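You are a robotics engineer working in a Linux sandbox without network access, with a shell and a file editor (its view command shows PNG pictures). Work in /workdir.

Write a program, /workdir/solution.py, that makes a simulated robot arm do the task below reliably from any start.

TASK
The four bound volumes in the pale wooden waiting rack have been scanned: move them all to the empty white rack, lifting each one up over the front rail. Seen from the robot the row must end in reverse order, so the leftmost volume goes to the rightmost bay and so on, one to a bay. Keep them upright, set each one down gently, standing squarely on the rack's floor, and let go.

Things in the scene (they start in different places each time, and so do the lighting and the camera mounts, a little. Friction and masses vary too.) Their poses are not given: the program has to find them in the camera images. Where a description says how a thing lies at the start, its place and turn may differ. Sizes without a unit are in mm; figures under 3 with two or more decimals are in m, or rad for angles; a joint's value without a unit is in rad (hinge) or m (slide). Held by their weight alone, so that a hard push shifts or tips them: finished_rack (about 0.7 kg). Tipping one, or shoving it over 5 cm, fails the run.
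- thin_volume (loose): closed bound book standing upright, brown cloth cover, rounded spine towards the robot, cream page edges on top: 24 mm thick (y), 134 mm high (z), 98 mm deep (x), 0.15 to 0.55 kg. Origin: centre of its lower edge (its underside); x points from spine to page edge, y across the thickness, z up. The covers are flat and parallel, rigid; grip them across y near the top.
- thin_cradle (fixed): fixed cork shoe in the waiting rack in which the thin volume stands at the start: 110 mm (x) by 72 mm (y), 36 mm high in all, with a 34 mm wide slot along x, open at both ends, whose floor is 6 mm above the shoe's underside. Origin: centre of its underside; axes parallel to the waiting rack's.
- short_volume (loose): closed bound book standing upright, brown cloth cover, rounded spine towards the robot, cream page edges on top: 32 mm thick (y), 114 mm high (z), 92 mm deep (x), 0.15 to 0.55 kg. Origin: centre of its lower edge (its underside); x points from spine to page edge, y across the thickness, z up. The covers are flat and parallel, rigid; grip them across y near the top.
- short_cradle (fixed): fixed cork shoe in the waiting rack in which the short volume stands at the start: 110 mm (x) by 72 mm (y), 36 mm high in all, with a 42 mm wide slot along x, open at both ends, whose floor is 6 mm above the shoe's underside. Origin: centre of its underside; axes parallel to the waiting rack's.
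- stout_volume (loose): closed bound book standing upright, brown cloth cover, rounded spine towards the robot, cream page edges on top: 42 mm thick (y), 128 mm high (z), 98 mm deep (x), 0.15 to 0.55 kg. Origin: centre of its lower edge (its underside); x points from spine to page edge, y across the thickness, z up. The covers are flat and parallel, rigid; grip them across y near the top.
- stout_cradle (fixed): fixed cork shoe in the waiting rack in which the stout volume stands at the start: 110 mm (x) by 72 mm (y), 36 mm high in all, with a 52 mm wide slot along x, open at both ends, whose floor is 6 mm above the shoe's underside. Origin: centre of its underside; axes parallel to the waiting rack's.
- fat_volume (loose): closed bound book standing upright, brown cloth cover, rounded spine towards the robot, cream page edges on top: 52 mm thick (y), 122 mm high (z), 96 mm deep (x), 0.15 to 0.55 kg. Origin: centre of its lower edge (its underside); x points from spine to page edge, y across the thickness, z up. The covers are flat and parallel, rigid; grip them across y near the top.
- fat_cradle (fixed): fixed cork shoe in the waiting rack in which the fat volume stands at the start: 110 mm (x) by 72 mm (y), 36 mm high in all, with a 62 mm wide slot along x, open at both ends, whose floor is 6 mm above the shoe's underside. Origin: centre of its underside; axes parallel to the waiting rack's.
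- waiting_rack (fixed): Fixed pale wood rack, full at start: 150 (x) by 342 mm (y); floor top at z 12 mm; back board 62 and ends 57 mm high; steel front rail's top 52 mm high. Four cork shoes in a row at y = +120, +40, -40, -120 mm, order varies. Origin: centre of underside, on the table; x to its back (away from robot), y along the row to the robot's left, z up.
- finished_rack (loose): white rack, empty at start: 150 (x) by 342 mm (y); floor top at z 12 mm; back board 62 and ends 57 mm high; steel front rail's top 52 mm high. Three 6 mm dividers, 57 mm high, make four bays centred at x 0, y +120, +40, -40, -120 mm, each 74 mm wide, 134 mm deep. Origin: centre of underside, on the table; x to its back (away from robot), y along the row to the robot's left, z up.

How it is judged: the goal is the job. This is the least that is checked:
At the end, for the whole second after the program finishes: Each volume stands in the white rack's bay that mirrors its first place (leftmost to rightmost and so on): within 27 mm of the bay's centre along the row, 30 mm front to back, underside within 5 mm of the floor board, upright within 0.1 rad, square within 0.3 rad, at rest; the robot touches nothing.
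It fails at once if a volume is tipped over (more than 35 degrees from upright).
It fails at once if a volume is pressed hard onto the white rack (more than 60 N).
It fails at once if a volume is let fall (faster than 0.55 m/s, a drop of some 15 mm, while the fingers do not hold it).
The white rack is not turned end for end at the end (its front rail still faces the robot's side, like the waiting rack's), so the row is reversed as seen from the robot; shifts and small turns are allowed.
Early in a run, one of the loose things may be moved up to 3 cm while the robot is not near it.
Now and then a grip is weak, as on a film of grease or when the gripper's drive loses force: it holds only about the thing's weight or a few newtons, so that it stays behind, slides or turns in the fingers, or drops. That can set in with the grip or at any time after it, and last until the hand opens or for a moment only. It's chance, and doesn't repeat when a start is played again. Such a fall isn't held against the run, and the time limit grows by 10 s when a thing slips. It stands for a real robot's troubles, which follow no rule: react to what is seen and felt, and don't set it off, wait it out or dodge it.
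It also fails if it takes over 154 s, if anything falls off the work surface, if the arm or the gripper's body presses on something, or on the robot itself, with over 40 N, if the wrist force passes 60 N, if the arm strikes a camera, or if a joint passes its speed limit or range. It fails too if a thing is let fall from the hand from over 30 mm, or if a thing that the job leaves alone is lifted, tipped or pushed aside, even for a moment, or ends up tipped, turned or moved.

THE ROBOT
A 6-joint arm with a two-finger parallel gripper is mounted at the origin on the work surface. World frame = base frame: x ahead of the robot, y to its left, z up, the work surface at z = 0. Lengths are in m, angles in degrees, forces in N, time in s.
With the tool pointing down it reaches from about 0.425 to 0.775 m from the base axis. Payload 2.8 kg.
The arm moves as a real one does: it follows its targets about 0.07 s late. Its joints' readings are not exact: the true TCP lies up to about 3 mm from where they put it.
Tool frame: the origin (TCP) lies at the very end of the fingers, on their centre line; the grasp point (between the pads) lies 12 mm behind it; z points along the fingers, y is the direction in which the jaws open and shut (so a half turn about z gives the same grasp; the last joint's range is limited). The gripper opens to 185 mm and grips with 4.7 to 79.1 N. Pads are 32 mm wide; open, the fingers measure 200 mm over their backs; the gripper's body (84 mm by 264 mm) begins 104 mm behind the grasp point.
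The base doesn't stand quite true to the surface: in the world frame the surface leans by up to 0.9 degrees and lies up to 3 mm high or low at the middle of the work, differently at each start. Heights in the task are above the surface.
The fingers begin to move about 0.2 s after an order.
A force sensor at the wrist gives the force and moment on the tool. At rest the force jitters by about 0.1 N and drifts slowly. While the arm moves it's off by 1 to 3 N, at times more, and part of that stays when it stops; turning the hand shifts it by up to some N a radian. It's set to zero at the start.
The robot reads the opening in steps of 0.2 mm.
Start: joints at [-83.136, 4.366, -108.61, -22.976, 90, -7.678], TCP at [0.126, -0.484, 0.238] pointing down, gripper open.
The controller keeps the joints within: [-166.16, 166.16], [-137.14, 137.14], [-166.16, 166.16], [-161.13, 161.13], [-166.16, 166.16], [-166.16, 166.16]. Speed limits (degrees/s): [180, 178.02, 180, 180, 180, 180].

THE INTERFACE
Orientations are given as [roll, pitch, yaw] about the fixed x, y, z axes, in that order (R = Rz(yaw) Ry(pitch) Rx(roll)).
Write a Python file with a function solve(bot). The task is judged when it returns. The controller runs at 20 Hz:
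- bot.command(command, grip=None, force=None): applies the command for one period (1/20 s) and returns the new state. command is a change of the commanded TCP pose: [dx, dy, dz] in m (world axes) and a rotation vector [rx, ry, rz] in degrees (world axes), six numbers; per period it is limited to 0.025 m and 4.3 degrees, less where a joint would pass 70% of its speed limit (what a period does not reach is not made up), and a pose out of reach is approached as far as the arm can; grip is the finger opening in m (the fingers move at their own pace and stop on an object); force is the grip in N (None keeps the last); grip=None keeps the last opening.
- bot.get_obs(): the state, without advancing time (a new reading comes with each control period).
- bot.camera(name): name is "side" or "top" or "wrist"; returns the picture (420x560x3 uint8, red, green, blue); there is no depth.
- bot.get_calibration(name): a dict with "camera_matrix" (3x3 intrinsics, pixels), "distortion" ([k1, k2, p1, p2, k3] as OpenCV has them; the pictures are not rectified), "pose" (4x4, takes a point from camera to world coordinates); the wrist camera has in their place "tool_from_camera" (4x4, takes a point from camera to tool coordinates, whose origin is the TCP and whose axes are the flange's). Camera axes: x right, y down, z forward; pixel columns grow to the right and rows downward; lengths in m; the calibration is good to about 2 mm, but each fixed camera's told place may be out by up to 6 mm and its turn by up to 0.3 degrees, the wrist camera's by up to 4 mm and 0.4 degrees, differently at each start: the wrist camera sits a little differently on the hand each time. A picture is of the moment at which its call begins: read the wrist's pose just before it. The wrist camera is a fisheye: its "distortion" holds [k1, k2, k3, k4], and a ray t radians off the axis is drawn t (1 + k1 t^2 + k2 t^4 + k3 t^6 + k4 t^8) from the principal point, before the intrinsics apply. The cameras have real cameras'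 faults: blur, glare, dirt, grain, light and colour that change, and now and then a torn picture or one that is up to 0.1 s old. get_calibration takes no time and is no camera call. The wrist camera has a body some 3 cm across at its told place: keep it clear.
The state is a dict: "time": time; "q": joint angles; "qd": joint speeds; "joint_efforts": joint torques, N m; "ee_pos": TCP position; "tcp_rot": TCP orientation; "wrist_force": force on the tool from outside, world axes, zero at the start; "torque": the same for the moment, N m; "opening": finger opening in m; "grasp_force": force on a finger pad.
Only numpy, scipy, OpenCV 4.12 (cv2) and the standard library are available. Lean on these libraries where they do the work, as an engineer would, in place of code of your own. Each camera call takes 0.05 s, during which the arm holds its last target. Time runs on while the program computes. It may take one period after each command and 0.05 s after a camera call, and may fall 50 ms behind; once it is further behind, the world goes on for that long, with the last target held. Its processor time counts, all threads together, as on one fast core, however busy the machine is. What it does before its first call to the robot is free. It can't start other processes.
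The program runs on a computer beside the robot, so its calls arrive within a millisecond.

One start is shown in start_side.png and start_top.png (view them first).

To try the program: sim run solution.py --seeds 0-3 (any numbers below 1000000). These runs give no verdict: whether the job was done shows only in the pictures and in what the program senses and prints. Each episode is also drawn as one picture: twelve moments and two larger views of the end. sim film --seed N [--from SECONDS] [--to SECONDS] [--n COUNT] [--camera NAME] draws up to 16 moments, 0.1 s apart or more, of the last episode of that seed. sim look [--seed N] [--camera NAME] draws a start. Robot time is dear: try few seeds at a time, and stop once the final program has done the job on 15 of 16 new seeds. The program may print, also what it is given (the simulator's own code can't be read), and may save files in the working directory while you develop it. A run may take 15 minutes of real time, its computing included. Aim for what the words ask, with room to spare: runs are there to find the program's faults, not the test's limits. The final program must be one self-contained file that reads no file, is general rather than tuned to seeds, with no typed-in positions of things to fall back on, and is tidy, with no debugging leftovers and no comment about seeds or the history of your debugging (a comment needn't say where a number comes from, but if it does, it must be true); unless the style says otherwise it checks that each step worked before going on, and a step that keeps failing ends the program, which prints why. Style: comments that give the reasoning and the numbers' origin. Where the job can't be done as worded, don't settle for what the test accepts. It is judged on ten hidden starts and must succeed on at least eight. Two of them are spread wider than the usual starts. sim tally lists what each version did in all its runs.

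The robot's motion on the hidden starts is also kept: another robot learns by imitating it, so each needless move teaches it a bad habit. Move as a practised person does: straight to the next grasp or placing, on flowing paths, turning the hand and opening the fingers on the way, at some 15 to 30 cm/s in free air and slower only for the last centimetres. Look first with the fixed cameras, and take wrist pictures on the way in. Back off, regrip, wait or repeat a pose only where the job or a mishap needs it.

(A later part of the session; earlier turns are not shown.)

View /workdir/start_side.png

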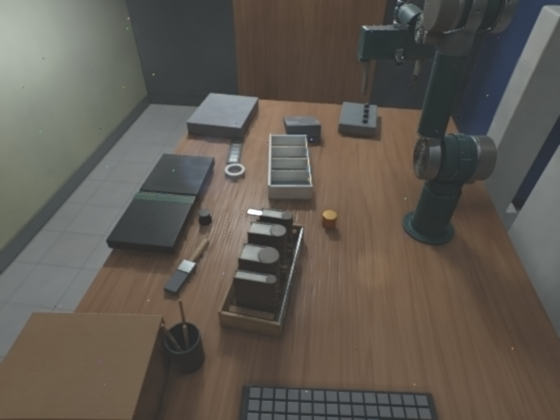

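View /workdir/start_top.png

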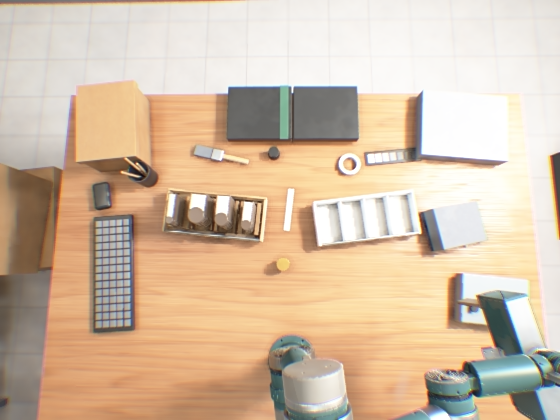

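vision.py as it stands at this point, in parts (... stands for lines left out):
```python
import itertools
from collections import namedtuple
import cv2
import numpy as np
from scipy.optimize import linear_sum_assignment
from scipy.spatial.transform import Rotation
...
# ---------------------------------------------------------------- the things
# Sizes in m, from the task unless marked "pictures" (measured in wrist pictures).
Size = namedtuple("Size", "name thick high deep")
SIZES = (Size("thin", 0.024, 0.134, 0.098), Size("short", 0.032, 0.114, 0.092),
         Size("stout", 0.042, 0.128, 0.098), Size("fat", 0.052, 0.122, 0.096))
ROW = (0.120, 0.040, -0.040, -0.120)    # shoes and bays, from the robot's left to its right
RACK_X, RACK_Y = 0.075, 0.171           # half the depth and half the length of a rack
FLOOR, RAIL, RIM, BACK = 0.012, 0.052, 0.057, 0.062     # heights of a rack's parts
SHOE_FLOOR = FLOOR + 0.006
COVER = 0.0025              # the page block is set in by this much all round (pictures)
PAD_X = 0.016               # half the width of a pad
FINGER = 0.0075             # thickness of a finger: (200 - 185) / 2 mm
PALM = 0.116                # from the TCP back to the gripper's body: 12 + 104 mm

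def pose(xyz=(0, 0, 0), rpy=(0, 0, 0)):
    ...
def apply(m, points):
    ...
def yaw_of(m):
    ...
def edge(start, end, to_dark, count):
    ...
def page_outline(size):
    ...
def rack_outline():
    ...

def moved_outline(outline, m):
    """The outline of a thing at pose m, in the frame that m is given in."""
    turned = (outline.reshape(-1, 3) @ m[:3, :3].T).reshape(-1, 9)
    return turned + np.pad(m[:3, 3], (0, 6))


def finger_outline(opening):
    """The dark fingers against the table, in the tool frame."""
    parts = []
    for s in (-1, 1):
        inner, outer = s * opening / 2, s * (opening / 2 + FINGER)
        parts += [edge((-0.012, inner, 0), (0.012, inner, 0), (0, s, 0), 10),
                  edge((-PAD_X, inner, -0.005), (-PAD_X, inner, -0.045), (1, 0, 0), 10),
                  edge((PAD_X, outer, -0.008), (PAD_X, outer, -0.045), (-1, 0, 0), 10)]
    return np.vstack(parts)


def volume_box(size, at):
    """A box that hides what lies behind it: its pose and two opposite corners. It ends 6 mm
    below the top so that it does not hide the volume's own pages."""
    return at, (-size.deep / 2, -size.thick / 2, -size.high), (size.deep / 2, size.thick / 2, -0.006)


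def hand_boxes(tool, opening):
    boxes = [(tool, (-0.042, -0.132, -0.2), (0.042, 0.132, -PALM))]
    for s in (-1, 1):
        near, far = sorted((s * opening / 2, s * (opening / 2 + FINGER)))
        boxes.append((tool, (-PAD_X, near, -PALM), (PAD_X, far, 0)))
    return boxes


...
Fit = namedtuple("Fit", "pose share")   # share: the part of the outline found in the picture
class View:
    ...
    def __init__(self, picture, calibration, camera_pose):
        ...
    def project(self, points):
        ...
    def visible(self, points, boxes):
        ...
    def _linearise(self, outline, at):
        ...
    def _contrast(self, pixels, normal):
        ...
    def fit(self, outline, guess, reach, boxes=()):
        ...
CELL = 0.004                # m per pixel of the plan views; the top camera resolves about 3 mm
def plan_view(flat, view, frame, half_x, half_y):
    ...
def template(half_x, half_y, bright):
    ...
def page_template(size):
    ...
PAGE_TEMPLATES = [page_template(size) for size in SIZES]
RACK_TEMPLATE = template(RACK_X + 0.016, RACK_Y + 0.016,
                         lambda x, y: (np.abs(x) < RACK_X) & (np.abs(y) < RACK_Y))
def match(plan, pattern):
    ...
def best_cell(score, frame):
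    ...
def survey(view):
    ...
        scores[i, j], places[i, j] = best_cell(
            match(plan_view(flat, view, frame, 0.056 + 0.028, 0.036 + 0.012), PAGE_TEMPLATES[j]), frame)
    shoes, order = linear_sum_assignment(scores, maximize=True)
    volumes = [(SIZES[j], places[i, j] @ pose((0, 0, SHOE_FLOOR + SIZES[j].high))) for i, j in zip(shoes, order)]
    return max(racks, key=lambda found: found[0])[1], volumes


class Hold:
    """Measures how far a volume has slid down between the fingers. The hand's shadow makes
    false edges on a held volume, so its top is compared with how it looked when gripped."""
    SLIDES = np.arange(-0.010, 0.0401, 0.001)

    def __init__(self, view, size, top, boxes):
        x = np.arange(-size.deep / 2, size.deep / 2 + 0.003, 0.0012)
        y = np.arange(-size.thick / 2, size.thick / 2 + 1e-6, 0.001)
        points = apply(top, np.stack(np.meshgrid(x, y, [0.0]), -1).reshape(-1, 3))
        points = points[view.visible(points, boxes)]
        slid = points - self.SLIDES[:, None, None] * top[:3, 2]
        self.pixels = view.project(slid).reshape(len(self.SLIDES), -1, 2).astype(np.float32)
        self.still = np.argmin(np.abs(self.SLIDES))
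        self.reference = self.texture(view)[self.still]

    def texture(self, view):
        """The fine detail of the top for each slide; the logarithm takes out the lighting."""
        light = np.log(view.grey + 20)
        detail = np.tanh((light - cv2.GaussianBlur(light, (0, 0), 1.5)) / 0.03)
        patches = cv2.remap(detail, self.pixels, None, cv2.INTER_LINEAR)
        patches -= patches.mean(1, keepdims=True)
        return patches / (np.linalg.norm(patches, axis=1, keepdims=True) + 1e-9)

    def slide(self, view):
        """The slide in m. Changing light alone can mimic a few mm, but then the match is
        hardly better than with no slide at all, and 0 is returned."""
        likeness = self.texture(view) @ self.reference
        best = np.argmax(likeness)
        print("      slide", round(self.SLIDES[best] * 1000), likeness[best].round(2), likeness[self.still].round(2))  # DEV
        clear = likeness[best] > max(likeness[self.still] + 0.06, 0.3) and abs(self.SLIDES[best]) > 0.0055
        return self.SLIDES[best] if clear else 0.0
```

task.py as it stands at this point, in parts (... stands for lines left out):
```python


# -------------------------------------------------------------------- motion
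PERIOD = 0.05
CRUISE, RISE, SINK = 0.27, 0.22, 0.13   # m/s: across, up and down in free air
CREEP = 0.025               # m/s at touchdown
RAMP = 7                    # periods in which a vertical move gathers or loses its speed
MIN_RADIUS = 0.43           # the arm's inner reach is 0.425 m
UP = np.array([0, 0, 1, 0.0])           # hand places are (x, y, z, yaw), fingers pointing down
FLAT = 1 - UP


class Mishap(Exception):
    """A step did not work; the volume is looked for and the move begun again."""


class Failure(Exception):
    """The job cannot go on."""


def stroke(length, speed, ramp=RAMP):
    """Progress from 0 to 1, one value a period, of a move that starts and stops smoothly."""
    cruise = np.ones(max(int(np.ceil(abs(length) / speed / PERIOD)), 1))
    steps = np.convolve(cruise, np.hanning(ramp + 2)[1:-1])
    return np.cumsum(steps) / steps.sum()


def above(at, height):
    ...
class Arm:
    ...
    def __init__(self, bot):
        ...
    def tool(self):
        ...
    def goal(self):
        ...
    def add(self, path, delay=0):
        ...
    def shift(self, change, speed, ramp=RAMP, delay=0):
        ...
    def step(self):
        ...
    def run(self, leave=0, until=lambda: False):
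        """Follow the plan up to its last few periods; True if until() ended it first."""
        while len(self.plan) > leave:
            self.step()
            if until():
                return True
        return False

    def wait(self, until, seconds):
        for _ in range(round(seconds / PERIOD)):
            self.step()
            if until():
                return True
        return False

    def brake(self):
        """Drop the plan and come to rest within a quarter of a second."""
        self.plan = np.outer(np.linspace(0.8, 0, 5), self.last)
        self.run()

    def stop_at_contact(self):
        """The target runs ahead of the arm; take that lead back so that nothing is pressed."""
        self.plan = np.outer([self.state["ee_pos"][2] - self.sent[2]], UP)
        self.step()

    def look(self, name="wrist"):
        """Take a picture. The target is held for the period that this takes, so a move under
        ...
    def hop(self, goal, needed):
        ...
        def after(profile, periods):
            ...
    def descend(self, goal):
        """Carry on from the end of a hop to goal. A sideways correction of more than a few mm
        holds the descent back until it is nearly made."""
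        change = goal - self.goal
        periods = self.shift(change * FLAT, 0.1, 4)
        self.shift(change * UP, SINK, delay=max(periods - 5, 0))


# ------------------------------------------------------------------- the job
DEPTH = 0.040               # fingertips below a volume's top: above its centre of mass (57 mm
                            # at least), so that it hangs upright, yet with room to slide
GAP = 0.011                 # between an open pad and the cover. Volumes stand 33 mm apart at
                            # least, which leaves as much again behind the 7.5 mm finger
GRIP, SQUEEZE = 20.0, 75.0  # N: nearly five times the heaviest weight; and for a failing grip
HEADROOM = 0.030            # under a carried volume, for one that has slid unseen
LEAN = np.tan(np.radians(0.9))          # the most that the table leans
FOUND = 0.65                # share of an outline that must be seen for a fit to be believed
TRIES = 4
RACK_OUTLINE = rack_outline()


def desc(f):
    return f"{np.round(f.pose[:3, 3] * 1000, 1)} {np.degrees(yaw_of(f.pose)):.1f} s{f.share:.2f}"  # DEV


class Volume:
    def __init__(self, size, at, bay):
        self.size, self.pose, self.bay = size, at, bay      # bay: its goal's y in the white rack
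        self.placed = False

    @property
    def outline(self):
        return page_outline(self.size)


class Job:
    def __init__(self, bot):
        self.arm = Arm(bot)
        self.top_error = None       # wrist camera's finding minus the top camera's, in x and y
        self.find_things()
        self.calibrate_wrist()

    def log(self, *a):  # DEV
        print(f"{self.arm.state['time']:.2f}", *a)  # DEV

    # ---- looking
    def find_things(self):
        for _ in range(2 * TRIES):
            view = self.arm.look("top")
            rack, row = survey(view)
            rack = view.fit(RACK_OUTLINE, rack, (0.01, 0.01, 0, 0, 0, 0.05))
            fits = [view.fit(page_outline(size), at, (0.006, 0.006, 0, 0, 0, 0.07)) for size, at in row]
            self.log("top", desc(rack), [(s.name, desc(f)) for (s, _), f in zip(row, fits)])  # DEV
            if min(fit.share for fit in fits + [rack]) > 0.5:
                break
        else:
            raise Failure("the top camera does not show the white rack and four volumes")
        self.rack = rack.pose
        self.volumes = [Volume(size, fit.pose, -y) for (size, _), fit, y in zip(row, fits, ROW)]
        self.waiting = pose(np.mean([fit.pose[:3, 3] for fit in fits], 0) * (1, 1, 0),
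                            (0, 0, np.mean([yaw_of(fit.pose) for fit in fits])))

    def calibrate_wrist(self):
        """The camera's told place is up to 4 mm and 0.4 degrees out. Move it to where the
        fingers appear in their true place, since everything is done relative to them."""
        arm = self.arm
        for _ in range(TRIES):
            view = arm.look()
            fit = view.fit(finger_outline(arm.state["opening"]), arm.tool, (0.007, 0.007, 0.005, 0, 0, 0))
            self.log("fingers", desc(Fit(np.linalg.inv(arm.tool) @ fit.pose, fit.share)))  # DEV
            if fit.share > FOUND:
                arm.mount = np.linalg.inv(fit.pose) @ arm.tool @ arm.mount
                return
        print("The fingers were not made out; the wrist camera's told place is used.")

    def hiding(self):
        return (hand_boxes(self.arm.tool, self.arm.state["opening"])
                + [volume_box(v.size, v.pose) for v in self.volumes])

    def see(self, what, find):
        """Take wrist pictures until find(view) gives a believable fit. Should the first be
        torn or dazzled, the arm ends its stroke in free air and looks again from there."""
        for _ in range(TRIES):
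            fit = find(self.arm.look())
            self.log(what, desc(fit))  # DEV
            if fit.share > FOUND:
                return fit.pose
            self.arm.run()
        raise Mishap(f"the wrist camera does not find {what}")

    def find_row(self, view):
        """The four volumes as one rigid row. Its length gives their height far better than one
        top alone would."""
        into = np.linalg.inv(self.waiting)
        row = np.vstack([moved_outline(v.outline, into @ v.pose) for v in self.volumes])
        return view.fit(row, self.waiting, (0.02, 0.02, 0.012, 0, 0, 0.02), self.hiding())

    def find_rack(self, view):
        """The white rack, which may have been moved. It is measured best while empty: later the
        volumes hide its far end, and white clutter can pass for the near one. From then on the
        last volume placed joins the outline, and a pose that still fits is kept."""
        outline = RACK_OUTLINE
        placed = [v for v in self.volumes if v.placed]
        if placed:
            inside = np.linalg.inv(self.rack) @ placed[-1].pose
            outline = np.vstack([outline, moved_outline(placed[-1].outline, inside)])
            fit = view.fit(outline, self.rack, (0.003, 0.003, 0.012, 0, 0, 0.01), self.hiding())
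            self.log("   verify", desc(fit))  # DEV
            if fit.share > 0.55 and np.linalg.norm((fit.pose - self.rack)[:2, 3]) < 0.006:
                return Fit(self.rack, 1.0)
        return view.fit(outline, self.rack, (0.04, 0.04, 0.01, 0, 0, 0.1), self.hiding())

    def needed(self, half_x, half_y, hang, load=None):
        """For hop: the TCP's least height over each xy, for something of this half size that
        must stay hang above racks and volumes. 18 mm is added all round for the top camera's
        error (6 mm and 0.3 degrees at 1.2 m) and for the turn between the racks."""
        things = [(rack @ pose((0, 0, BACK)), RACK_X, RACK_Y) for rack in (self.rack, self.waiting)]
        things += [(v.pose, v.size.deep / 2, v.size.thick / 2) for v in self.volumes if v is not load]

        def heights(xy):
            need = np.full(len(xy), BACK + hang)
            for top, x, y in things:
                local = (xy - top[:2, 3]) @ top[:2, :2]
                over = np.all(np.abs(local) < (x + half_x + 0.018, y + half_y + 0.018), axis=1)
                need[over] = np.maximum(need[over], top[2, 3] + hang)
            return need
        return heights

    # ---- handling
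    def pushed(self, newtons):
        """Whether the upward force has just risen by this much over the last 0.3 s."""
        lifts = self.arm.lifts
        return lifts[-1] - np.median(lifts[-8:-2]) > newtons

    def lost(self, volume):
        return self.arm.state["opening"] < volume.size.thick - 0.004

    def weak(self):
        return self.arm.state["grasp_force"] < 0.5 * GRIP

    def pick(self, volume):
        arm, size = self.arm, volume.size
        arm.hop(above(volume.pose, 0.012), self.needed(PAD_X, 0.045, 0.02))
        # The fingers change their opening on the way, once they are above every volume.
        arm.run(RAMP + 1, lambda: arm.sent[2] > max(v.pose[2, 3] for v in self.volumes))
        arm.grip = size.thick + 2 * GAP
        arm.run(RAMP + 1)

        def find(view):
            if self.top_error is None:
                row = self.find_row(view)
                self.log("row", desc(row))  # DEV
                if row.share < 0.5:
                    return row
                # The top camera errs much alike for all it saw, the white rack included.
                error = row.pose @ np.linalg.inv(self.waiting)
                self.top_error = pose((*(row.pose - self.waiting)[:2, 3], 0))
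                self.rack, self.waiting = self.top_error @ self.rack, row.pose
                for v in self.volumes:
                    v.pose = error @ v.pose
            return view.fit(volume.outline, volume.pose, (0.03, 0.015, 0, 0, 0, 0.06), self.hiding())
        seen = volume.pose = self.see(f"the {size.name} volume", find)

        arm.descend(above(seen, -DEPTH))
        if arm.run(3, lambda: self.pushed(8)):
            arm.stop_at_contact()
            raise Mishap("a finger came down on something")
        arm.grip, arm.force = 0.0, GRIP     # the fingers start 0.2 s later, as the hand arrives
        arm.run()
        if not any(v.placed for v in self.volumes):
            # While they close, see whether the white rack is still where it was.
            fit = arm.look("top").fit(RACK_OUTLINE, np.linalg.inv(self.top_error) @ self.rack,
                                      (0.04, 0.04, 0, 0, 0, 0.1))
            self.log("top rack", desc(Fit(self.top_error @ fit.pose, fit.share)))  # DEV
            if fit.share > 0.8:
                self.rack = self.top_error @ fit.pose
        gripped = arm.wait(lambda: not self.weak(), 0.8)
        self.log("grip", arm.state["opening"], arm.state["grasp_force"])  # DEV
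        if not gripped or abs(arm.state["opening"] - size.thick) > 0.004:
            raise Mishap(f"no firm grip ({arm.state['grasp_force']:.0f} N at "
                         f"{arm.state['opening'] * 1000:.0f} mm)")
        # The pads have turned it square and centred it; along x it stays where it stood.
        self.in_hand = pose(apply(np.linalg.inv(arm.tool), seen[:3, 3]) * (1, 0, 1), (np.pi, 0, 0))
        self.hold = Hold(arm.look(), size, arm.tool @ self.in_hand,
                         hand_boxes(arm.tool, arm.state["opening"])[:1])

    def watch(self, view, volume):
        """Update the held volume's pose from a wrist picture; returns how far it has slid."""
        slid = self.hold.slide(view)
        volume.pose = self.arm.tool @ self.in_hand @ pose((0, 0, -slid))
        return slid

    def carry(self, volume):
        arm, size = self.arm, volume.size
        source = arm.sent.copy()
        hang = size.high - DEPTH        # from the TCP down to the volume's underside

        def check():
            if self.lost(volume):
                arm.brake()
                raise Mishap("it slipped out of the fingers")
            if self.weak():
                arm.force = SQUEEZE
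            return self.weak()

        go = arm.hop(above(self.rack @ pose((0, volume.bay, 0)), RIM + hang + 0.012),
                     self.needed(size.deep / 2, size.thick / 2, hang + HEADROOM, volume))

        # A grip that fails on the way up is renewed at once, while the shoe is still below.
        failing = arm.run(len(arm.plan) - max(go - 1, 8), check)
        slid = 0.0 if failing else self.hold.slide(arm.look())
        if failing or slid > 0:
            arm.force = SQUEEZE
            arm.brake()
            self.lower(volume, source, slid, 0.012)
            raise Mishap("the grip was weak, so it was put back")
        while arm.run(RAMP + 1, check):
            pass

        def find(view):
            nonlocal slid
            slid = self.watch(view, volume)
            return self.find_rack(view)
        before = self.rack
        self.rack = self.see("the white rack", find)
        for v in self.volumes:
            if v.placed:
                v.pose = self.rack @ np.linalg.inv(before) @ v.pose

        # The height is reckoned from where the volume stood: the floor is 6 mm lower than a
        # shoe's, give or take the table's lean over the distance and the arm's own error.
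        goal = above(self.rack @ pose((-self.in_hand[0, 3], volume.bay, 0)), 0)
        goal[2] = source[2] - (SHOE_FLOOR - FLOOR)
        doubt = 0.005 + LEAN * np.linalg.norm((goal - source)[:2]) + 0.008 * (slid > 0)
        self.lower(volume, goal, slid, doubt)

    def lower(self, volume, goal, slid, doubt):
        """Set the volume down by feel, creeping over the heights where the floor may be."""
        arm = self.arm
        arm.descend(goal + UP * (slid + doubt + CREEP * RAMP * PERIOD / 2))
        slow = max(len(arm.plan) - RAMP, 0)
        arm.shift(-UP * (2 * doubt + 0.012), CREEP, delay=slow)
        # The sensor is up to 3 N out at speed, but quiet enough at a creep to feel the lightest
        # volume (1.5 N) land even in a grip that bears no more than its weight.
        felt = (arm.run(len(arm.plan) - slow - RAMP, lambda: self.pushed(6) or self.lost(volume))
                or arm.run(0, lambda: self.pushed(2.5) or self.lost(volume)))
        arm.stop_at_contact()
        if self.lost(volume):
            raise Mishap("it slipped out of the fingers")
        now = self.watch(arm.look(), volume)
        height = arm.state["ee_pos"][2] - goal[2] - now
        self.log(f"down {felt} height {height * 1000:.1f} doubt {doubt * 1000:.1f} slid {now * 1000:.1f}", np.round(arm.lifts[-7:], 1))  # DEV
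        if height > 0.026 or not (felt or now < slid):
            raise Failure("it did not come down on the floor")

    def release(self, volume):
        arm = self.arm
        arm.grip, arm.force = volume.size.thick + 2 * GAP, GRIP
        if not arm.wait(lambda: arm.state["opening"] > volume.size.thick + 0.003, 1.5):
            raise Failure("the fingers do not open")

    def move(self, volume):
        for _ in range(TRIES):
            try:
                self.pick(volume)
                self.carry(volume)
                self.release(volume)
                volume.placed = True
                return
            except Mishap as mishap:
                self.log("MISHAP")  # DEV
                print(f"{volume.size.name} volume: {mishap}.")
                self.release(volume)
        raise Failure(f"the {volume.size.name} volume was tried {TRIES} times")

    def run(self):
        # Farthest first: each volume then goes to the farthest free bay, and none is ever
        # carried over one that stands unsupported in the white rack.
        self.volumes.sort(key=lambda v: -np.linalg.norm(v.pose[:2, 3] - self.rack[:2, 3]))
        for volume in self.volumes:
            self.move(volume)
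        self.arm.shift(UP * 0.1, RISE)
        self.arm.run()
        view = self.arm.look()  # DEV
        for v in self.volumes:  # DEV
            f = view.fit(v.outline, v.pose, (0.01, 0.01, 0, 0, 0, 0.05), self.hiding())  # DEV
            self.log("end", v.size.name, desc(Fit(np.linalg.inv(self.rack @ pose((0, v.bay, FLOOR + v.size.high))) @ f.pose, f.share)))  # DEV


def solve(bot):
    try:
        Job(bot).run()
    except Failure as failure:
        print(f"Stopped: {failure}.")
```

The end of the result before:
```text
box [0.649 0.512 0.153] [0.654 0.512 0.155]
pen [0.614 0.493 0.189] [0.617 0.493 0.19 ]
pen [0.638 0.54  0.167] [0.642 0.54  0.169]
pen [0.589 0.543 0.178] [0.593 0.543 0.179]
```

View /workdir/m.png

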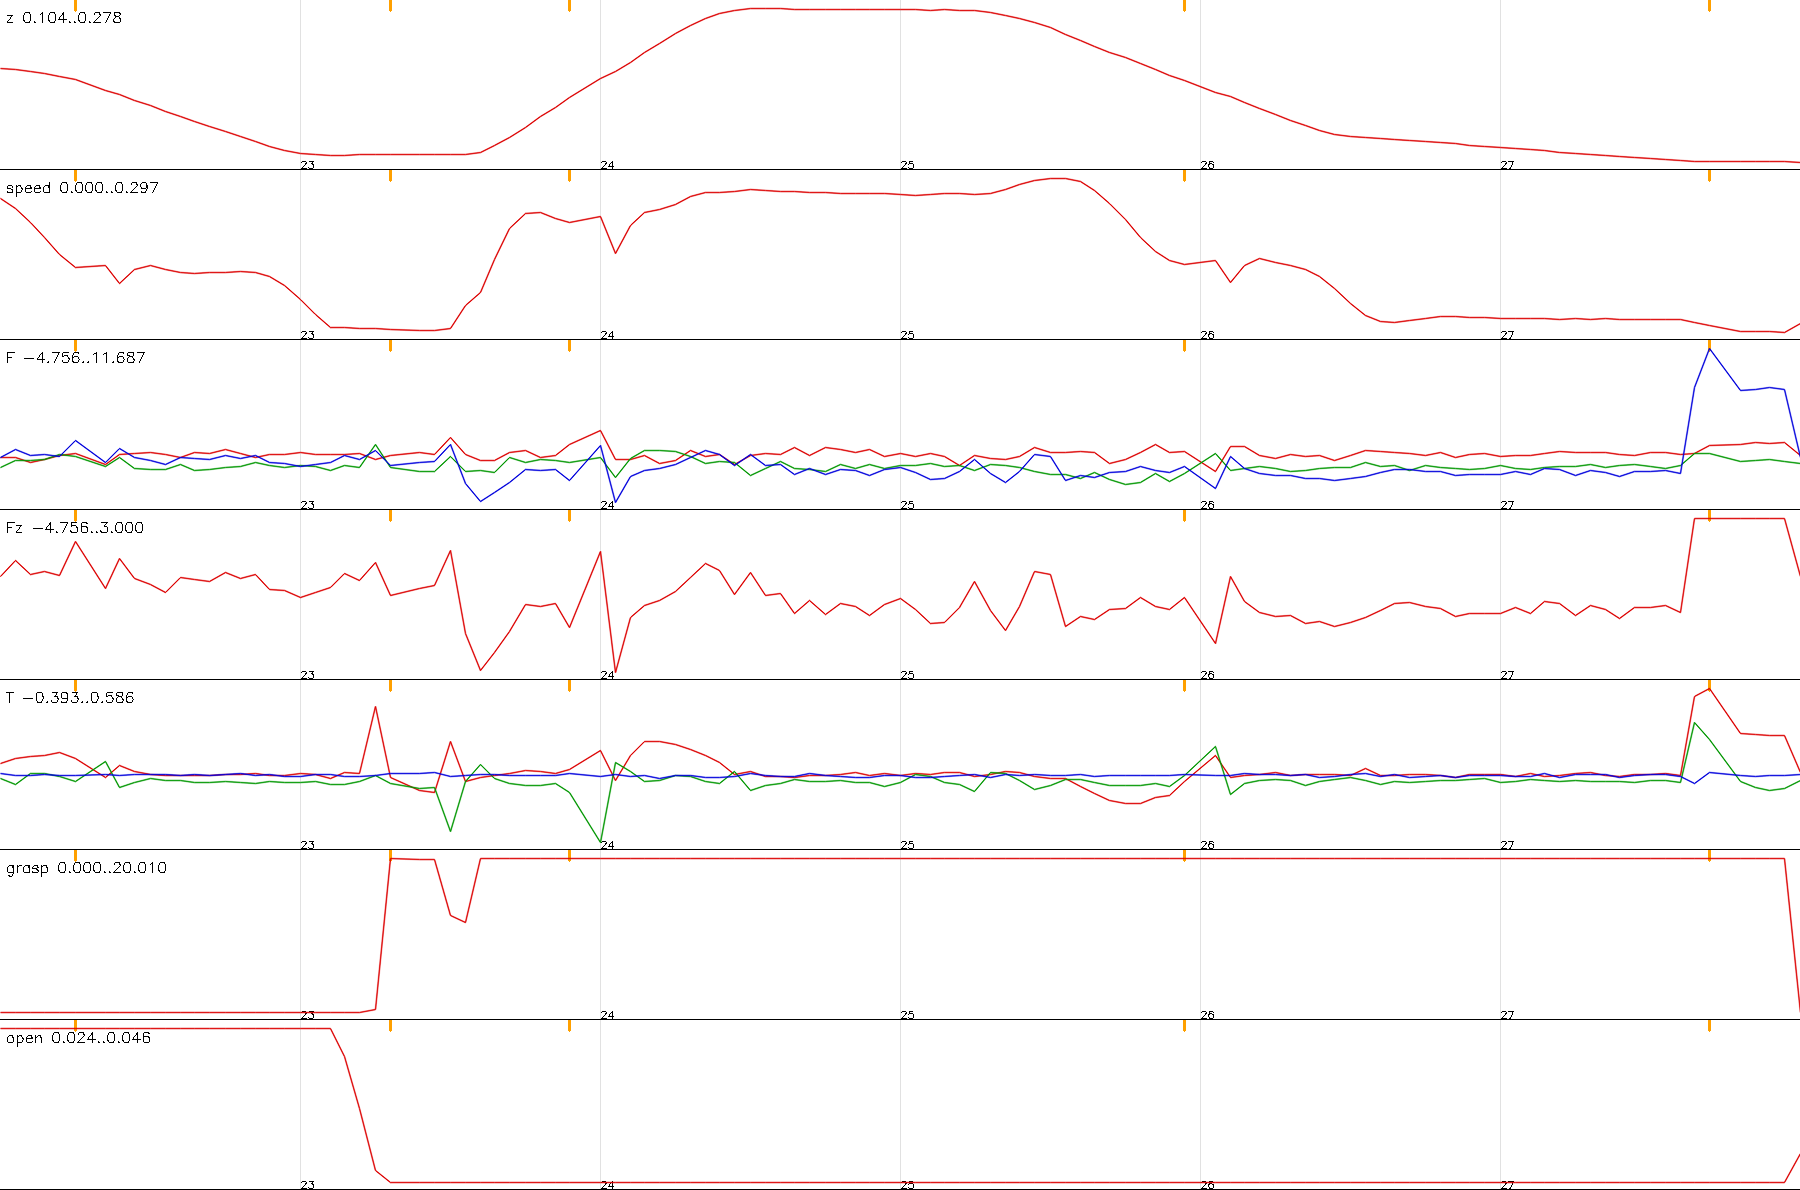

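```bash
cd /workdir; python3 - <<'E'
import pickle,glob,numpy as np
Q=[];P=[]
for n in sorted(glob.glob('data/r*.pkl')):
    for s in pickle.load(open(n,'rb'))['steps']: Q.append(s[3]['q']);P.append(s[3]['ee_pos'])
Q=np.radians(Q);P=np.array(P)
r=P[:,0]*np.cos(Q[:,0])+P[:,1]*np.sin(Q[:,0]); t=-P[:,0]*np.sin(Q[:,0])+P[:,1]*np.cos(Q[:,0])
a=Q[:,1];b=Q[:,1]-Q[:,2]
A=np.c_[np.sin(a),np.sin(b),np.cos(b),a*0+1];x,res=np.linalg.lstsq(A,r,rcond=None)[:2];print(x,np.sqrt(res/len(r)),t.mean())
A=np.c_[np.cos(a),np.cos(b),np.sin(b),a*0+1];y,res=np.linalg.lstsq(A,P[:,2],rcond=None)[:2];print(y,np.sqrt(res/len(r)))
L=x[0]+np.hypot(x[1],x[2])
for z in(.1,.29):print(z,np.hypot(np.sqrt(L*L-(z-y[3])**2)+x[3],t.mean()))
print(np.degrees(Q.min(0)),np.degrees(Q.max(0)),np.hypot(P[:,0],P[:,1]).max(),np.hypot(P[:,0],P[:,1]).min())
E
```

```text
[ 0.36318959  0.28413216 -0.00516007  0.20414221] [0.00138246] 0.06681812004280696
[ 0.36516602  0.27367873  0.00506661 -0.02356109] [0.00104717]
0.1 0.8422641463675054
0.29 0.773395698683319
[ -83.13763095  -11.47756212 -147.76671565  -68.73649103   89.8775646
  -43.77947691] [ 40.67295974  48.00091808 -62.09893074  -5.07927439  90.24570759
  42.76361118] 0.7195963717586129 0.3832264689574121
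```

```bash
cd /workdir; python3 - <<'E'
import pickle,glob,numpy as np
np.set_printoptions(precision=1,suppress=True)
for lag in (1.0,1.4,1.8,2.2):
  E=[]
  for n in sorted(glob.glob('data/r217[67]*.pkl')):
    L=pickle.load(open(n,'rb')); C=np.array([s[0][:3] for s in L['steps']]); S=L['shots'][0][1]['ee_pos']+np.cumsum(C,0); t=np.array([s[3]['time'] for s in L['steps']])
    for k,o,_ in L['shots']:
        i=np.argmin(abs(t-o['time']))
        if k=='wrist' and C[i,2]<-.003: E.append(o['ee_pos']-(S[i]-lag*C[i]))
  E=np.array(E)*1e3; print(lag,len(E),E.mean(0),E.min(0),E.max(0))
E
```

```text
1.0 64 [ 1.3 -0.7  4.7] [-2.3 -3.4  1.9] [2.8 2.5 7.8]
1.4 64 [ 1.3 -0.6  1.1] [-2.4 -3.2 -1.9] [2.8 1.9 4.4]
1.8 64 [ 1.3 -0.6 -2.5] [-2.5 -3.2 -5.7] [3.  1.8 0.9]
2.2 64 [ 1.3 -0.5 -6.1] [-2.6 -3.3 -9.5] [ 3.2  2.5 -2.5]
```

```bash
cd /workdir; python3 - <<'E'
s=open('vision.py').read()
s='''"""Move four bound volumes from the waiting rack to the white rack, reversing their order.

The top camera finds the racks and tells the volumes apart. For each volume the hand then makes
one arc to it and one arc to its bay; a wrist picture on the way down corrects each arc, and the
floor is found by feel. Units are m, rad, N and s; poses are 4x4 matrices.
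"""
'''+s
a=s.index("def finger_outline"); b=s.index("def volume_box")
s=s[:a]+'''def finger_outline(opening):
    """The tip and the rear edge of each black pad against the table, in the tool frame."""
    parts = []
    for s in (-1, 1):
        y = s * opening / 2
        parts += [edge((-0.012, y, 0), (0.012, y, 0), (0, s, 0), 12),
                  edge((-PAD_X, y, -0.005), (-PAD_X, y, -0.045), (1, 0, 0), 12)]
    return np.vstack(parts)


'''+s[b:]
a=s.index("def hand_boxes"); b=s.index("# ------",a)
s=s[:a]+'''def body_box(tool):
    """The gripper's body, 84 by 264 mm; its near face is rounded off (pictures)."""
    return tool, (-0.036, -0.132, -0.2), (0.036, 0.132, -PALM - 0.004)


def finger_boxes(tool, opening):
    return [(tool, (-PAD_X, y, -PALM), (PAD_X, y + FINGER, 0))
            for y in (opening / 2, -opening / 2 - FINGER)]


'''+s[b:]
a=s.index("class Hold")
s=s[:a]+'''class Hold:
    """Measures how far a volume has slid down between the fingers. The hand's shadow makes
    false edges on a held volume, so its top is compared with how it looked when gripped."""
    SLIDES = np.arange(-15, 36) * 0.001

    def __init__(self, view, size, top, tool):
        x = np.arange(-size.deep / 2, size.deep / 2 + 0.003, 0.0012)
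        y = np.arange(-size.thick / 2, size.thick / 2 + 1e-6, 0.001)
        points = apply(top, np.stack(np.meshgrid(x, y, [0.0]), -1).reshape(-1, 3))
        points = points[view.visible(points, [body_box(tool)])]
        # The camera rides on the hand, so these pixels hold for every later picture.
        slid = points - self.SLIDES[:, None, None] * top[:3, 2]
        self.pixels = view.project(slid).reshape(len(self.SLIDES), -1, 2).astype(np.float32)
        self.still = np.argmin(np.abs(self.SLIDES))
        self.reference = self.texture(view)[self.still]

    def texture(self, view):
        """The top's detail for each slide. The logarithm takes out the lighting; edges across
        the top count most, because the camera looks along it and they move furthest."""
        light = np.log(view.grey + 20)
        detail = (np.tanh(cv2.Sobel(light, -1, 0, 1, scale=1 / 8) / 0.04)
                  + 0.3 * np.tanh((light - cv2.GaussianBlur(light, (0, 0), 1.5)) / 0.03))
        patches = cv2.remap(detail, self.pixels, None, cv2.INTER_LINEAR)
        patches -= patches.mean(1, keepdims=True)
        return patches / (np.linalg.norm(patches, axis=1, keepdims=True) + 1e-9)

    def slide(self, view):
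        """The slide, or 0 if none is plain. In trials changing light mimicked up to 9 mm but
        bettered the match by 0.10 at most; true slides of 12 mm bettered it by 0.15 or more."""
        likeness = self.texture(view) @ self.reference
        best = np.argmax(likeness)
        print("      slide", round(self.SLIDES[best] * 1000), likeness[best].round(2), likeness[self.still].round(2))  # DEV
        plain = likeness[best] > max(likeness[self.still] + 0.12, 0.3) and abs(self.SLIDES[best]) > 0.0055
        return self.SLIDES[best] if plain else 0.0
'''
s=s.replace("FLOOR, RAIL, RIM, BACK = 0.012, 0.052, 0.057, 0.062     # heights of a rack's parts","FLOOR, RIM, BACK = 0.012, 0.057, 0.062  # heights of floor, ends and back; the rail is lower")
open('vision.py','w').write(s)

s=open('task.py').read()
s=s.replace('''CREEP = 0.025               # m/s at touchdown''','''CREEP = 0.025               # m/s at touchdown, which in trials pressed with 10 to 30 N
LAG = 1.5                   # periods by which the arm follows its target (0.07 s)''')
a=s.index("class Mishap"); b=s.index("def stroke")
s=s[:a]+s[b:]
s=s.replace('''    def wait(self, until, seconds):
        for _ in range(round(seconds / PERIOD)):
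            self.step()
            if until():
                return True
        return False
''','''    def wait(self, until, seconds):
        for _ in range(round(seconds / PERIOD)):
            if until():
                return True
            self.step()
        return until()

    def resync(self):
        """The controller drops whatever part of a step is out of reach. The arm normally
        follows within 4 mm, so a larger gap means that the target is not where it was sent."""
        gap = self.state["ee_pos"] - (self.sent - LAG * self.last)[:3]
        self.sent[:3] += gap * (np.abs(gap) > 0.007)
        if np.abs(gap).max() > 0.007: print("RESYNC", gap)  # DEV
''')
a=s.index("# ------------------------------------------------------------------- the job")
s=s[:a]+'''# ------------------------------------------------------------------- the job
DEPTH = 0.035               # fingertips below a volume's top: well above its middle (57 mm at
                            # least), so that it hangs upright, yet with some room to slide
GAP = 0.011                 # between an open pad and the cover. Volumes stand about 33 mm apart
                            # or more, which leaves as much again behind the 7.5 mm finger
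GRIP = 20.0                 # N. In trials a volume slid at about 45 N in this grip: eight times
                            # the heaviest weight, yet under the 60 N that the rack may be given
SQUEEZE = 75.0              # N, near the gripper's most, for a grip that is failing
HEADROOM = 0.030            # under a carried volume, in case it has slid unseen
LEAN = np.tan(np.radians(0.9))          # the most that the table leans
FOUND = 0.65                # share of an outline that must be seen for a fit to be believed
TRIES = 4
RACK_OUTLINE = rack_outline()


def desc(f):  # DEV
    return f"{np.round(f.pose[:3, 3] * 1000, 1).tolist()} {np.degrees(yaw_of(f.pose)):.1f} s{f.share:.2f}"  # DEV
  # DEV
  # DEV
class Mishap(Exception):
    """A step did not work and the volume is not aloft: look for it and begin again."""


class Failure(Exception):
    """The job cannot go on."""


class Volume:
    def __init__(self, size, at, bay):
        self.size, self.outline = size, page_outline(size)
        self.pose = at
        self.base = SHOE_FLOOR      # height above the table of what it stands on
        self.bay = bay              # y of its goal in the white rack
        self.placed = False


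class Job:
    def __init__(self, bot):
        self.arm = Arm(bot)
        self.top_error = None       # what the wrist camera finds less what the top camera found
        self.hold = None            # follows the volume in the fingers
        self.in_hand = None         # that volume's pose in the tool frame when it was gripped
        self.rack, self.waiting, self.volumes = self.find_things()
        self.calibrate_wrist()

    def log(self, *a):  # DEV
        print(f"{self.arm.state['time']:.2f}", *a)  # DEV
  # DEV
    # ---- looking
    def find_things(self):
        """The white rack, the waiting rack and the volumes, as the top camera has them."""
        for _ in range(2 * TRIES):
            view = self.arm.look("top")
            rack, row = survey(view)
            rack = view.fit(RACK_OUTLINE, rack, (0.01, 0.01, 0, 0, 0, 0.05))
            fits = [view.fit(page_outline(size), at, (0.006, 0.006, 0, 0, 0, 0.07)) for size, at in row]
            self.log("top", desc(rack), [(s.name, round(float(f.share), 2)) for (s, _), f in zip(row, fits)])  # DEV
            if min(fit.share for fit in fits + [rack]) > 0.5:
                waiting = pose(np.mean([fit.pose[:3, 3] for fit in fits], 0) * (1, 1, 0),
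                               (0, 0, np.mean([yaw_of(fit.pose) for fit in fits])))
                return rack.pose, waiting, [Volume(size, fit.pose, -y)      # -y: the mirrored bay
                                            for (size, _), fit, y in zip(row, fits, ROW)]
        raise Failure("the top camera does not show the white rack and four volumes")

    def calibrate_wrist(self):
        """The camera's told place is up to 4 mm and 0.4 degrees out. Move it to where the
        fingers appear in their true place, since everything is done relative to them."""
        arm = self.arm
        for _ in range(TRIES):
            view = arm.look()
            fit = view.fit(finger_outline(arm.state["opening"]), arm.tool, (0.007, 0.007, 0.005, 0, 0, 0))
            self.log("fingers", desc(Fit(np.linalg.inv(arm.tool) @ fit.pose, fit.share)))  # DEV
            if fit.share > FOUND:
                arm.mount = np.linalg.inv(fit.pose) @ arm.tool @ arm.mount
                return
        print("The fingers were not made out; the wrist camera's told place is used.")

    def hiding(self):
        """Everything known that may block the wrist camera's view."""
        tool = self.arm.tool
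        return ([body_box(tool)] + finger_boxes(tool, self.arm.state["opening"])
                + [volume_box(v.size, v.pose) for v in self.volumes])

    def see(self, find):
        """The pose from the first wrist picture in which find(view) is believable, or None.
        Should the first be torn or dazzled, the arm ends its hop and looks again from there."""
        for _ in range(TRIES):
            view = self.arm.look()
            self.arm.resync()
            fit = find(view)
            self.log("see", desc(fit))  # DEV
            if fit.share > FOUND:
                return fit.pose
            self.arm.run()
        return None

    def find_volume(self, view, volume, astray):
        if self.top_error is None:
            # First the four as one rigid row: its length gives their height far better than one
            # top would, and it shows the top camera's error, much alike for all that it saw.
            into = np.linalg.inv(self.waiting)
            outline = np.vstack([moved_outline(v.outline, into @ v.pose) for v in self.volumes])
            row = view.fit(outline, self.waiting, (0.03, 0.03, 0.012, 0, 0, 0.02), self.hiding())
            self.log("row", desc(row))  # DEV
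            if row.share < 0.5:
                return row
            self.top_error = pose((*(row.pose - self.waiting)[:2, 3], 0))
            self.rack, self.waiting = self.top_error @ self.rack, row.pose
            for v in self.volumes:
                v.pose = row.pose @ into @ v.pose
        reach = (0.04, 0.04, 0, 0, 0, 0.4) if astray else (0.03, 0.015, 0, 0, 0, 0.06)
        fit = view.fit(volume.outline, volume.pose, reach, self.hiding())
        if any(np.linalg.norm((fit.pose - v.pose)[:2, 3]) < 0.03 for v in self.volumes if v is not volume):
            return Fit(fit.pose, 0.0)       # that is one of the others
        return fit

    def find_rack(self, view):
        """The white rack, which may have been moved. It is measured best while empty: later the
        volumes hide its far end, and white clutter can pass for the near one. From then on the
        last volume placed joins the outline, and a pose that still fits is kept."""
        outline = RACK_OUTLINE
        placed = [v for v in self.volumes if v.placed]
        if placed:
            inside = np.linalg.inv(self.rack) @ placed[-1].pose
            outline = np.vstack([outline, moved_outline(placed[-1].outline, inside)])
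            fit = view.fit(outline, self.rack, (0.003, 0.003, 0.012, 0, 0, 0.01), self.hiding())
            self.log("   verify", desc(fit))  # DEV
            if fit.share > FOUND and np.linalg.norm((fit.pose - self.rack)[:2, 3]) < 0.007:
                return Fit(self.rack, fit.share)
        return view.fit(outline, self.rack, (0.04, 0.04, 0.01, 0, 0, 0.1), self.hiding())

    def watch(self, view, volume):
        """Update the held volume's pose from a wrist picture; returns how far it has slid."""
        slid = self.hold.slide(view)
        volume.pose = self.arm.tool @ self.in_hand @ pose((0, 0, -slid))
        return slid

    def in_bay(self, volume):
        """Whether a volume stands well in its bay. One that leans on a divider has its top
        over 35 mm from the middle, so the top's place also shows that it is upright."""
        at = np.linalg.inv(self.rack) @ volume.pose
        return max(abs(at[0, 3]), abs(at[1, 3] - volume.bay)) < 0.02 and abs(yaw_of(at)) < 0.15

    def needed(self, half_x, half_y, hang, load=None):
        """For a hop: the TCP's least height over each xy, for something of this half size that
        must stay hang above racks and volumes. 18 mm is added all round for the top camera's
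        error (6 mm, and 0.3 degrees at 1.2 m) and for the turn between the racks."""
        things = [(rack @ pose((0, 0, BACK)), RACK_X, RACK_Y) for rack in (self.rack, self.waiting)]
        things += [(v.pose, v.size.deep / 2, v.size.thick / 2) for v in self.volumes if v is not load]

        def heights(xy):
            need = np.full(len(xy), BACK + hang)
            for top, x, y in things:
                local = (xy - top[:2, 3]) @ top[:2, :2]
                over = np.all(np.abs(local) < (x + half_x + 0.018, y + half_y + 0.018), axis=1)
                need[over] = np.maximum(need[over], top[2, 3] + hang)
            return need
        return heights

    # ---- feeling
    def unpushed(self):
        """The upward force on the hand just before now; this takes out the sensor's drift."""
        return np.median(self.arm.lifts[-8:-2])

    def pushed(self, newtons):
        return self.arm.lifts[-1] - self.unpushed() > newtons

    def grip_failing(self, volume):
        """Checked every period of a carry: squeezes if the pads' force has gone, and raises a
        Mishap if the fingers have closed on nothing."""
        arm = self.arm
        if arm.state["opening"] < volume.size.thick - 0.004:
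            x, y, _ = arm.state["ee_pos"]
            volume.base = 0.0       # it is looked for on whatever lies below the hand
            for rack, floor in ((self.waiting, SHOE_FLOOR), (self.rack, FLOOR)):
                if np.all(np.abs(apply(np.linalg.inv(rack), (x, y, 0))[:2]) < (RACK_X, RACK_Y)):
                    volume.base = floor
            volume.pose = pose((x, y, self.waiting[2, 3] + volume.base + volume.size.high),
                               (0, 0, arm.sent[3]))
            arm.brake()
            raise Mishap("it slipped out of the fingers")
        if arm.state["grasp_force"] < 0.3 * GRIP:
            arm.force = SQUEEZE
            return True
        return False

    # ---- handling
    def approach(self, volume, astray):
        """Hop to just above a volume and find it on the way down. After a mishap (astray) it may
        stand on a shoe's wall or a rack's rim, up to 45 mm higher, so the hand stays above that."""
        arm = self.arm
        opening = volume.size.thick + 2 * GAP
        arm.hop(above(volume.pose, 0.055 if astray else 0.012), self.needed(PAD_X, 0.045, 0.02))
        # The fingers change their opening on the way, once they are above every volume.
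        arm.run(RAMP + 1, lambda: arm.sent[2] > max(v.pose[2, 3] for v in self.volumes))
        arm.grip = opening
        arm.run(RAMP + 1)
        if not arm.wait(lambda: abs(arm.state["opening"] - opening) < 0.004, 1.5):
            raise Failure("the fingers do not take up their opening")
        seen = self.see(lambda view: self.find_volume(view, volume, astray))
        if seen is None and astray:
            raise Failure(f"the {volume.size.name} volume is not to be seen upright where it was left")
        if seen is None:
            raise Mishap("it is not where it was seen")
        volume.pose = seen

    def grasp(self, volume):
        arm = self.arm
        arm.descend(above(volume.pose, -DEPTH))
        if arm.run(3, lambda: self.pushed(8)):      # the sensor errs by 3 N or so at speed
            arm.stop_at_contact()
            raise Mishap("a finger came down on something")
        arm.grip, arm.force = 0.0, GRIP     # the fingers start 0.2 s later, as the hand arrives
        arm.run()
        if not any(v.placed for v in self.volumes):
            # While they close, see whether the white rack is still where it was.
            fit = arm.look("top").fit(RACK_OUTLINE, np.linalg.inv(self.top_error) @ self.rack,
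                                      (0.04, 0.04, 0, 0, 0, 0.1))
            self.log("top rack", desc(Fit(self.top_error @ fit.pose, fit.share)))  # DEV
            if fit.share > 0.8:             # less if the arm hides it
                self.rack = self.top_error @ fit.pose
        firm = arm.wait(lambda: arm.state["grasp_force"] > 0.7 * GRIP, 0.8)
        if not firm or abs(arm.state["opening"] - volume.size.thick) > 0.004:
            raise Mishap(f"no firm grip ({arm.state['grasp_force']:.0f} N at "
                         f"{arm.state['opening'] * 1000:.0f} mm)")
        # The pads have turned it square and centred it; along x it stays where it stood.
        top = apply(np.linalg.inv(arm.tool), volume.pose[:3, 3])
        self.in_hand = pose(top * (1, 0, 1), (np.pi, 0, 0))
        view = arm.look()
        self.hold = Hold(view, volume.size, arm.tool @ self.in_hand, arm.tool)

    def carry(self, volume):
        """Lift the held volume clear of the rail and the others, and stand it in its bay."""
        arm, size = self.arm, volume.size
        source = arm.sent.copy()
        hang = size.high - DEPTH            # from the TCP down to the volume's underside
        slid = 0.0

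        def find(view):
            nonlocal slid
            slid = self.watch(view, volume)
            return self.find_rack(view)

        for attempt in range(2):
            go = arm.hop(above(self.rack @ pose((0, volume.bay, 0)), RIM + hang + 0.012),
                         self.needed(size.deep / 2, size.thick / 2, hang + HEADROOM, volume))
            if attempt == 0:
                self.check_lift(volume, source, go)
            while arm.run(RAMP + 1, lambda: self.grip_failing(volume)):
                pass
            rack = self.see(find)
            if rack is None:
                continue
            for v in self.volumes:
                if v.placed:
                    v.pose = rack @ np.linalg.inv(self.rack) @ v.pose
            self.rack = rack

            # The height is reckoned from where the volume stood, give or take the table's lean
            # over the distance and 5 mm for the arm's own error at the two places.
            goal = above(rack @ pose((-self.in_hand[0, 3], volume.bay, 0)), 0)
            goal[2] = source[2] - volume.base + FLOOR
            if self.lower(volume, goal, slid, 0.005 + LEAN * np.linalg.norm((goal - source)[:2])):
                volume.base = FLOOR
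                return
            print(f"{size.name} volume: it did not come down on the bay's floor.")
        raise Failure(f"the {size.name} volume cannot be set down in the white rack")

    def check_lift(self, volume, source, go):
        """Follow the plan up to period go, when the way across begins. A grip that has failed by
        then is renewed while the volume's old place is still below it."""
        arm = self.arm
        failing = arm.run(len(arm.plan) - max(go - 1, RAMP + 1), lambda: self.grip_failing(volume))
        slid = self.hold.slide(arm.look())
        if failing or slid > 0:
            arm.force = SQUEEZE
            arm.brake()
            if not self.lower(volume, source, slid, 0.003):
                raise Failure(f"the {volume.size.name} volume slides and cannot be put back")
            raise Mishap("the grip was weak, so it was put back")

    def lower(self, volume, goal, slid, doubt):
        """Set the volume down by feel. Unless it has slid, it lands with the hand within doubt
        of goal; the hand creeps over those heights. Returns whether it stands on the floor."""
        arm = self.arm
        if slid > 0:
            arm.force = SQUEEZE
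        if arm.force == SQUEEZE:
            doubt += 0.012                  # the slide is known only to about this
        while True:
            start = goal + UP * (slid + doubt + CREEP * RAMP * PERIOD / 2)
            start[2] = min(start[2], arm.goal[2])
            arm.descend(start)
            fast = max(len(arm.plan) - RAMP, 0)
            arm.shift(UP * (goal[2] - doubt - 0.012 - start[2]), CREEP, delay=fast)

            def landed(newtons):
                self.grip_failing(volume)
                return self.pushed(newtons)
            # The sensor is 3 N or so out at speed, but at a creep it is quiet enough to feel the
            # lightest volume (1.5 N) land even in a grip that bears no more than its weight.
            felt = (arm.run(len(arm.plan) - fast - RAMP, lambda: landed(6))
                    or arm.run(0, lambda: landed(2.5)))
            unpushed = self.unpushed()
            arm.stop_at_contact()
            self.grip_failing(volume)
            if not felt or arm.lifts[-1] > unpushed + 2:    # a floor still pushes; noise does not
                break
            self.log("FALSE TOUCH")  # DEV

        # A divider or the rail would have stopped it 40 mm or more above the floor. A landing
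        # too soft to feel shows in the volume having been pushed up between the fingers.
        now = self.watch(arm.look(), volume)
        height = arm.state["ee_pos"][2] - goal[2] - now
        self.log(f"down {felt} height {height * 1000:.1f} doubt {doubt * 1000:.1f} slid {now * 1000:.1f}", np.round(arm.lifts[-5:], 1))  # DEV
        return height < 0.026 and (felt or now < slid)

    def release(self, volume):
        arm = self.arm
        arm.grip, arm.force = volume.size.thick + 2 * GAP, GRIP
        if not arm.wait(lambda: arm.state["opening"] > volume.size.thick + 0.003, 1.5):
            raise Failure("the fingers do not open")

    def move(self, volume, astray=False):
        volume.placed = False
        for _ in range(TRIES):
            try:
                self.approach(volume, astray)
                if not self.in_bay(volume):     # it may have slipped into its own bay
                    self.grasp(volume)
                    self.carry(volume)
                    self.release(volume)
                volume.placed = True
                return
            except Mishap as mishap:
                self.log("MISHAP")  # DEV
                print(f"{volume.size.name} volume: {mishap}.")
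                self.release(volume)
                astray = True
        raise Failure(f"the {volume.size.name} volume was tried {TRIES} times")

    def inspect(self):
        """Lift the fingers clear and look along the finished row; returns any misplaced volumes."""
        arm = self.arm
        clear = max(v.pose[2, 3] for v in self.volumes) + 0.05
        arm.shift(UP * max(clear - arm.goal[2], 0), RISE)
        arm.run()
        view = arm.look()
        for v in self.volumes:
            fit = view.fit(v.outline, v.pose, (0.02, 0.03, 0, 0, 0, 0.1), self.hiding())
            self.log("end", v.size.name, desc(Fit(np.linalg.inv(self.rack @ pose((0, v.bay, FLOOR + v.size.high))) @ fit.pose, fit.share)))  # DEV
            if fit.share > FOUND:
                v.pose = fit.pose
            else:
                print(f"{v.size.name} volume: set down in its bay, but unclear in the last picture.")
        return [v for v in self.volumes if not self.in_bay(v)]

    def run(self):
        # Farthest first: each volume then goes to the farthest free bay, and none is carried
        # over one that stands unsupported in the white rack.
        self.volumes.sort(key=lambda v: -np.linalg.norm((v.pose - self.rack)[:2, 3]))
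        for volume in self.volumes:
            self.move(volume)
        for _ in range(TRIES):
            misplaced = self.inspect()
            if not misplaced:
                return
            self.move(misplaced[0], astray=True)
        raise Failure("the finished row keeps looking wrong")


def solve(bot):
    try:
        Job(bot).run()
        print("The four volumes stand in the white rack in reverse order.")
    except Failure as failure:
        print(f"Stopped: {failure}.")
'''
open('task.py','w').write(s)
E
cat > build.sh <<'E'
cat vision.py task.py | grep -v '# DEV$' > solution.py
cat vision.py task.py harness.py > dev.py
E
sh build.sh; python3 -m pyflakes solution.py 2>&1 | head
python3 - <<'E'
from vision import *
import pickle,glob
for n in sorted(glob.glob('data/r*.pkl')):
    L=pickle.load(open(n,'rb')); c=L['cal']['wrist']; _,o,im=L['shots'][1]
    f=View(im,c,c['tool_from_camera']).fit(finger_outline(o['opening']),np.eye(4),(.007,.007,.005,0,0,0)); print(n,(f.pose[:3,3]*1e3).round(1),round(f.share,2))
E
# fault injection: open the fingers a hair for a few periods, at a chosen time after the n-th grip
cat > inject.py <<'E'

_solve2 = solve
def solve(bot):
    class Inj:
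        n = 0; t0 = None; was = False; left = 0; t = None
        def __getattr__(s, k): return getattr(bot, k)
        def command(s, c, grip=None, force=None):
            o = bot.get_obs()
            held = grip == 0.0
            if held and not s.was: s.n += 1; s.t0 = None; s.fired = False; s.left = 0
            s.was = held
            if held and s.t0 is None and o['grasp_force'] > 10: s.t0 = o['time']; s.t = o['opening']; s.z0 = o['ee_pos'][2]
            if held and s.t0 is not None and s.n in FAULTS and not s.fired:
                when, ticks = FAULTS[s.n]
                if (when == 'bay' and c[2] < -0.002 and o['ee_pos'][2] < s.z0 + 0.07) or (when != 'bay' and o['time'] - s.t0 >= when):
                    s.fired = True; s.left = ticks; print('INJECT', o['time'], when, ticks)
            if held and s.left > 0: s.left -= 1; grip = s.t + 0.0006
            return bot.command(c, grip=grip, force=force)
    _solve2(Inj())
E
(cat dev.py; echo "FAULTS={1:(0,8),3:(0.2,1),5:(1.2,1),6:('bay',5)}"; cat inject.py) > inj.py; sim run inj.py --seeds 14
```

```text
data/r2168748.pkl [-0.8 -3.6 -2.6] 1.0
data/r2168750.pkl [-2.  -0.2 -1.2] 1.0
data/r2172958.pkl [ 1.3 -1.  -4. ] 1.0
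data/r2173026.pkl [-2.  -0.2 -1.2] 1.0
data/r2173083.pkl [ 1.7 -0.8  0.8] 1.0
data/r2173197.pkl [ 3.7 -0.1 -0.7] 1.0
data/r2174465.pkl [ 1.3 -1.  -4. ] 1.0
data/r2174938.pkl [ 3.7 -0.1 -0.7] 1.0
data/r2176804.pkl [ 0.6 -1.6 -3. ] 1.0
data/r2176878.pkl [ 1.   0.8 -2.9] 1.0
data/r2176881.pkl [ 0.5  0.3 -4.8] 1.0
data/r2176940.pkl [-0.3 -2.2 -2.8] 1.0
data/r2177807.pkl [-2.3  0.5 -1.2] 1.0
data/r2177813.pkl [ 1.   1.3 -4. ] 1.0
data/r2177844.pkl [ 1.9 -1.6 -4.4] 1.0
data/r2177933.pkl [-1.3 -3.6 -0. ] 1.0
seed 14: ran (39.6 s)
  peaks (forces smoothed over 0.04 s; joint_speed as a share of its limit): {'wrist_N': 58.98, 'joint_speed': 0.39}
  printed:
    0.00 top [477.7, 287.5, 0.0] 4.0 s1.00 [('thin', 1.0), ('stout', 1.0), ('short', 1.0), ('fat', 1.0)]
    0.05 fingers [-0.9, -0.3, -2.4] 0.0 s1.00
    2.15 row [461.5, -106.7, -1.7] 5.4 s0.84
    2.15 see [467.2, -225.9, 138.3] 4.9 s0.98
    2.90 top rack [501.6, 274.8, 0.0] 4.0 s1.00
    INJECT 3.2 0 8
          slide 9 0.92 0.73
    4.20 MISHAP
    fat volume: it slipped out of the fingers.
    5.40 see [461.7, -223.1, 138.3] 5.2 s1.00
    6.45 top rack [501.3, 274.9, 0.0] 4.0 s1.00
          slide 0 0.92 0.92
          slide 0 0.78 0.78
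    10.10 see [503.2, 277.9, -0.8] 3.4 s1.00
          slide 1 0.84 0.84
    11.65 down True height -2.7 doubt 14.8 slid 0.0 [-4.3 -4.3 -4.3 13.2  8.9]
    14.75 see [472.4, -144.7, 130.3] 5.0 s0.93
    INJECT 16.05 0.2 1
          slide 7 0.9 0.8
          slide 7 0.95 0.85
    18.25 down True height 8.2 doubt 15.0 slid 0.0 [-2.3 -2.8 -2.8 18.8 22.3]
    18.25 MISHAP
    short volume: the grip was weak, so it was put back.
    19.50 see [473.5, -144.5, 137.1] 5.2 s0.84
          slide 1 0.95 0.95
          slide 2 0.84 0.83
    23.65    verify [503.4, 278.3, -1.2] 3.2 s0.97
    23.65 see [503.2, 277.9, -0.8] 3.4 s0.97
          slide 1 0.81 0.81
    25.00 down True height -1.4 doubt 12.3 slid 0.0 [-2.6 -2.5 -2.2 18.2 14.1]
    27.40 see [450.6, -66.1, 144.3] 4.6 s1.00
          slide 1 0.89 0.89
    INJECT 29.7 1.2 1
          slide 9 0.82 0.64
    30.70    verify [503.9, 277.6, -1.0] 3.2 s0.96
    30.70 see [503.2, 277.9, -0.8] 3.4 s0.96
          slide 7 0.86 0.76
    32.30 down True height 8.8 doubt 21.9 slid 0.0 [-2.6 -2.9 -2.8 11.2 15.6]
    34.10 see [465.0, 13.6, 150.3] 7.3 s0.90
          slide 1 0.91 0.91
          slide -2 0.66 0.65
    36.70    verify [504.5, 277.2, -3.1] 3.2 s0.93
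    36.70 see [503.2, 277.9, -0.8] 3.4 s0.93
    INJECT 36.8 bay 5
          slide 23 0.75 0.39
    37.35 down True height 2.1 doubt 7.4 slid 23.0 [ 1.2 -0.4 -0.3 63.3 64. ]
    38.25 end fat [2.8, 0.6, -4.1] 1.7 s1.00
    38.25 end short [2.3, -2.3, 3.3] 1.7 s1.00
    38.25 end stout [5.6, -1.5, 6.0] 1.7 s0.70
    38.25 end thin [6.0, 0.2, -1.0] 0.4 s0.84
    The four volumes stand in the white rack in reverse order.
    LOG r2182881
seed 14 drawn, picture: /workdir/pics/film_20_14.png
1 run
```

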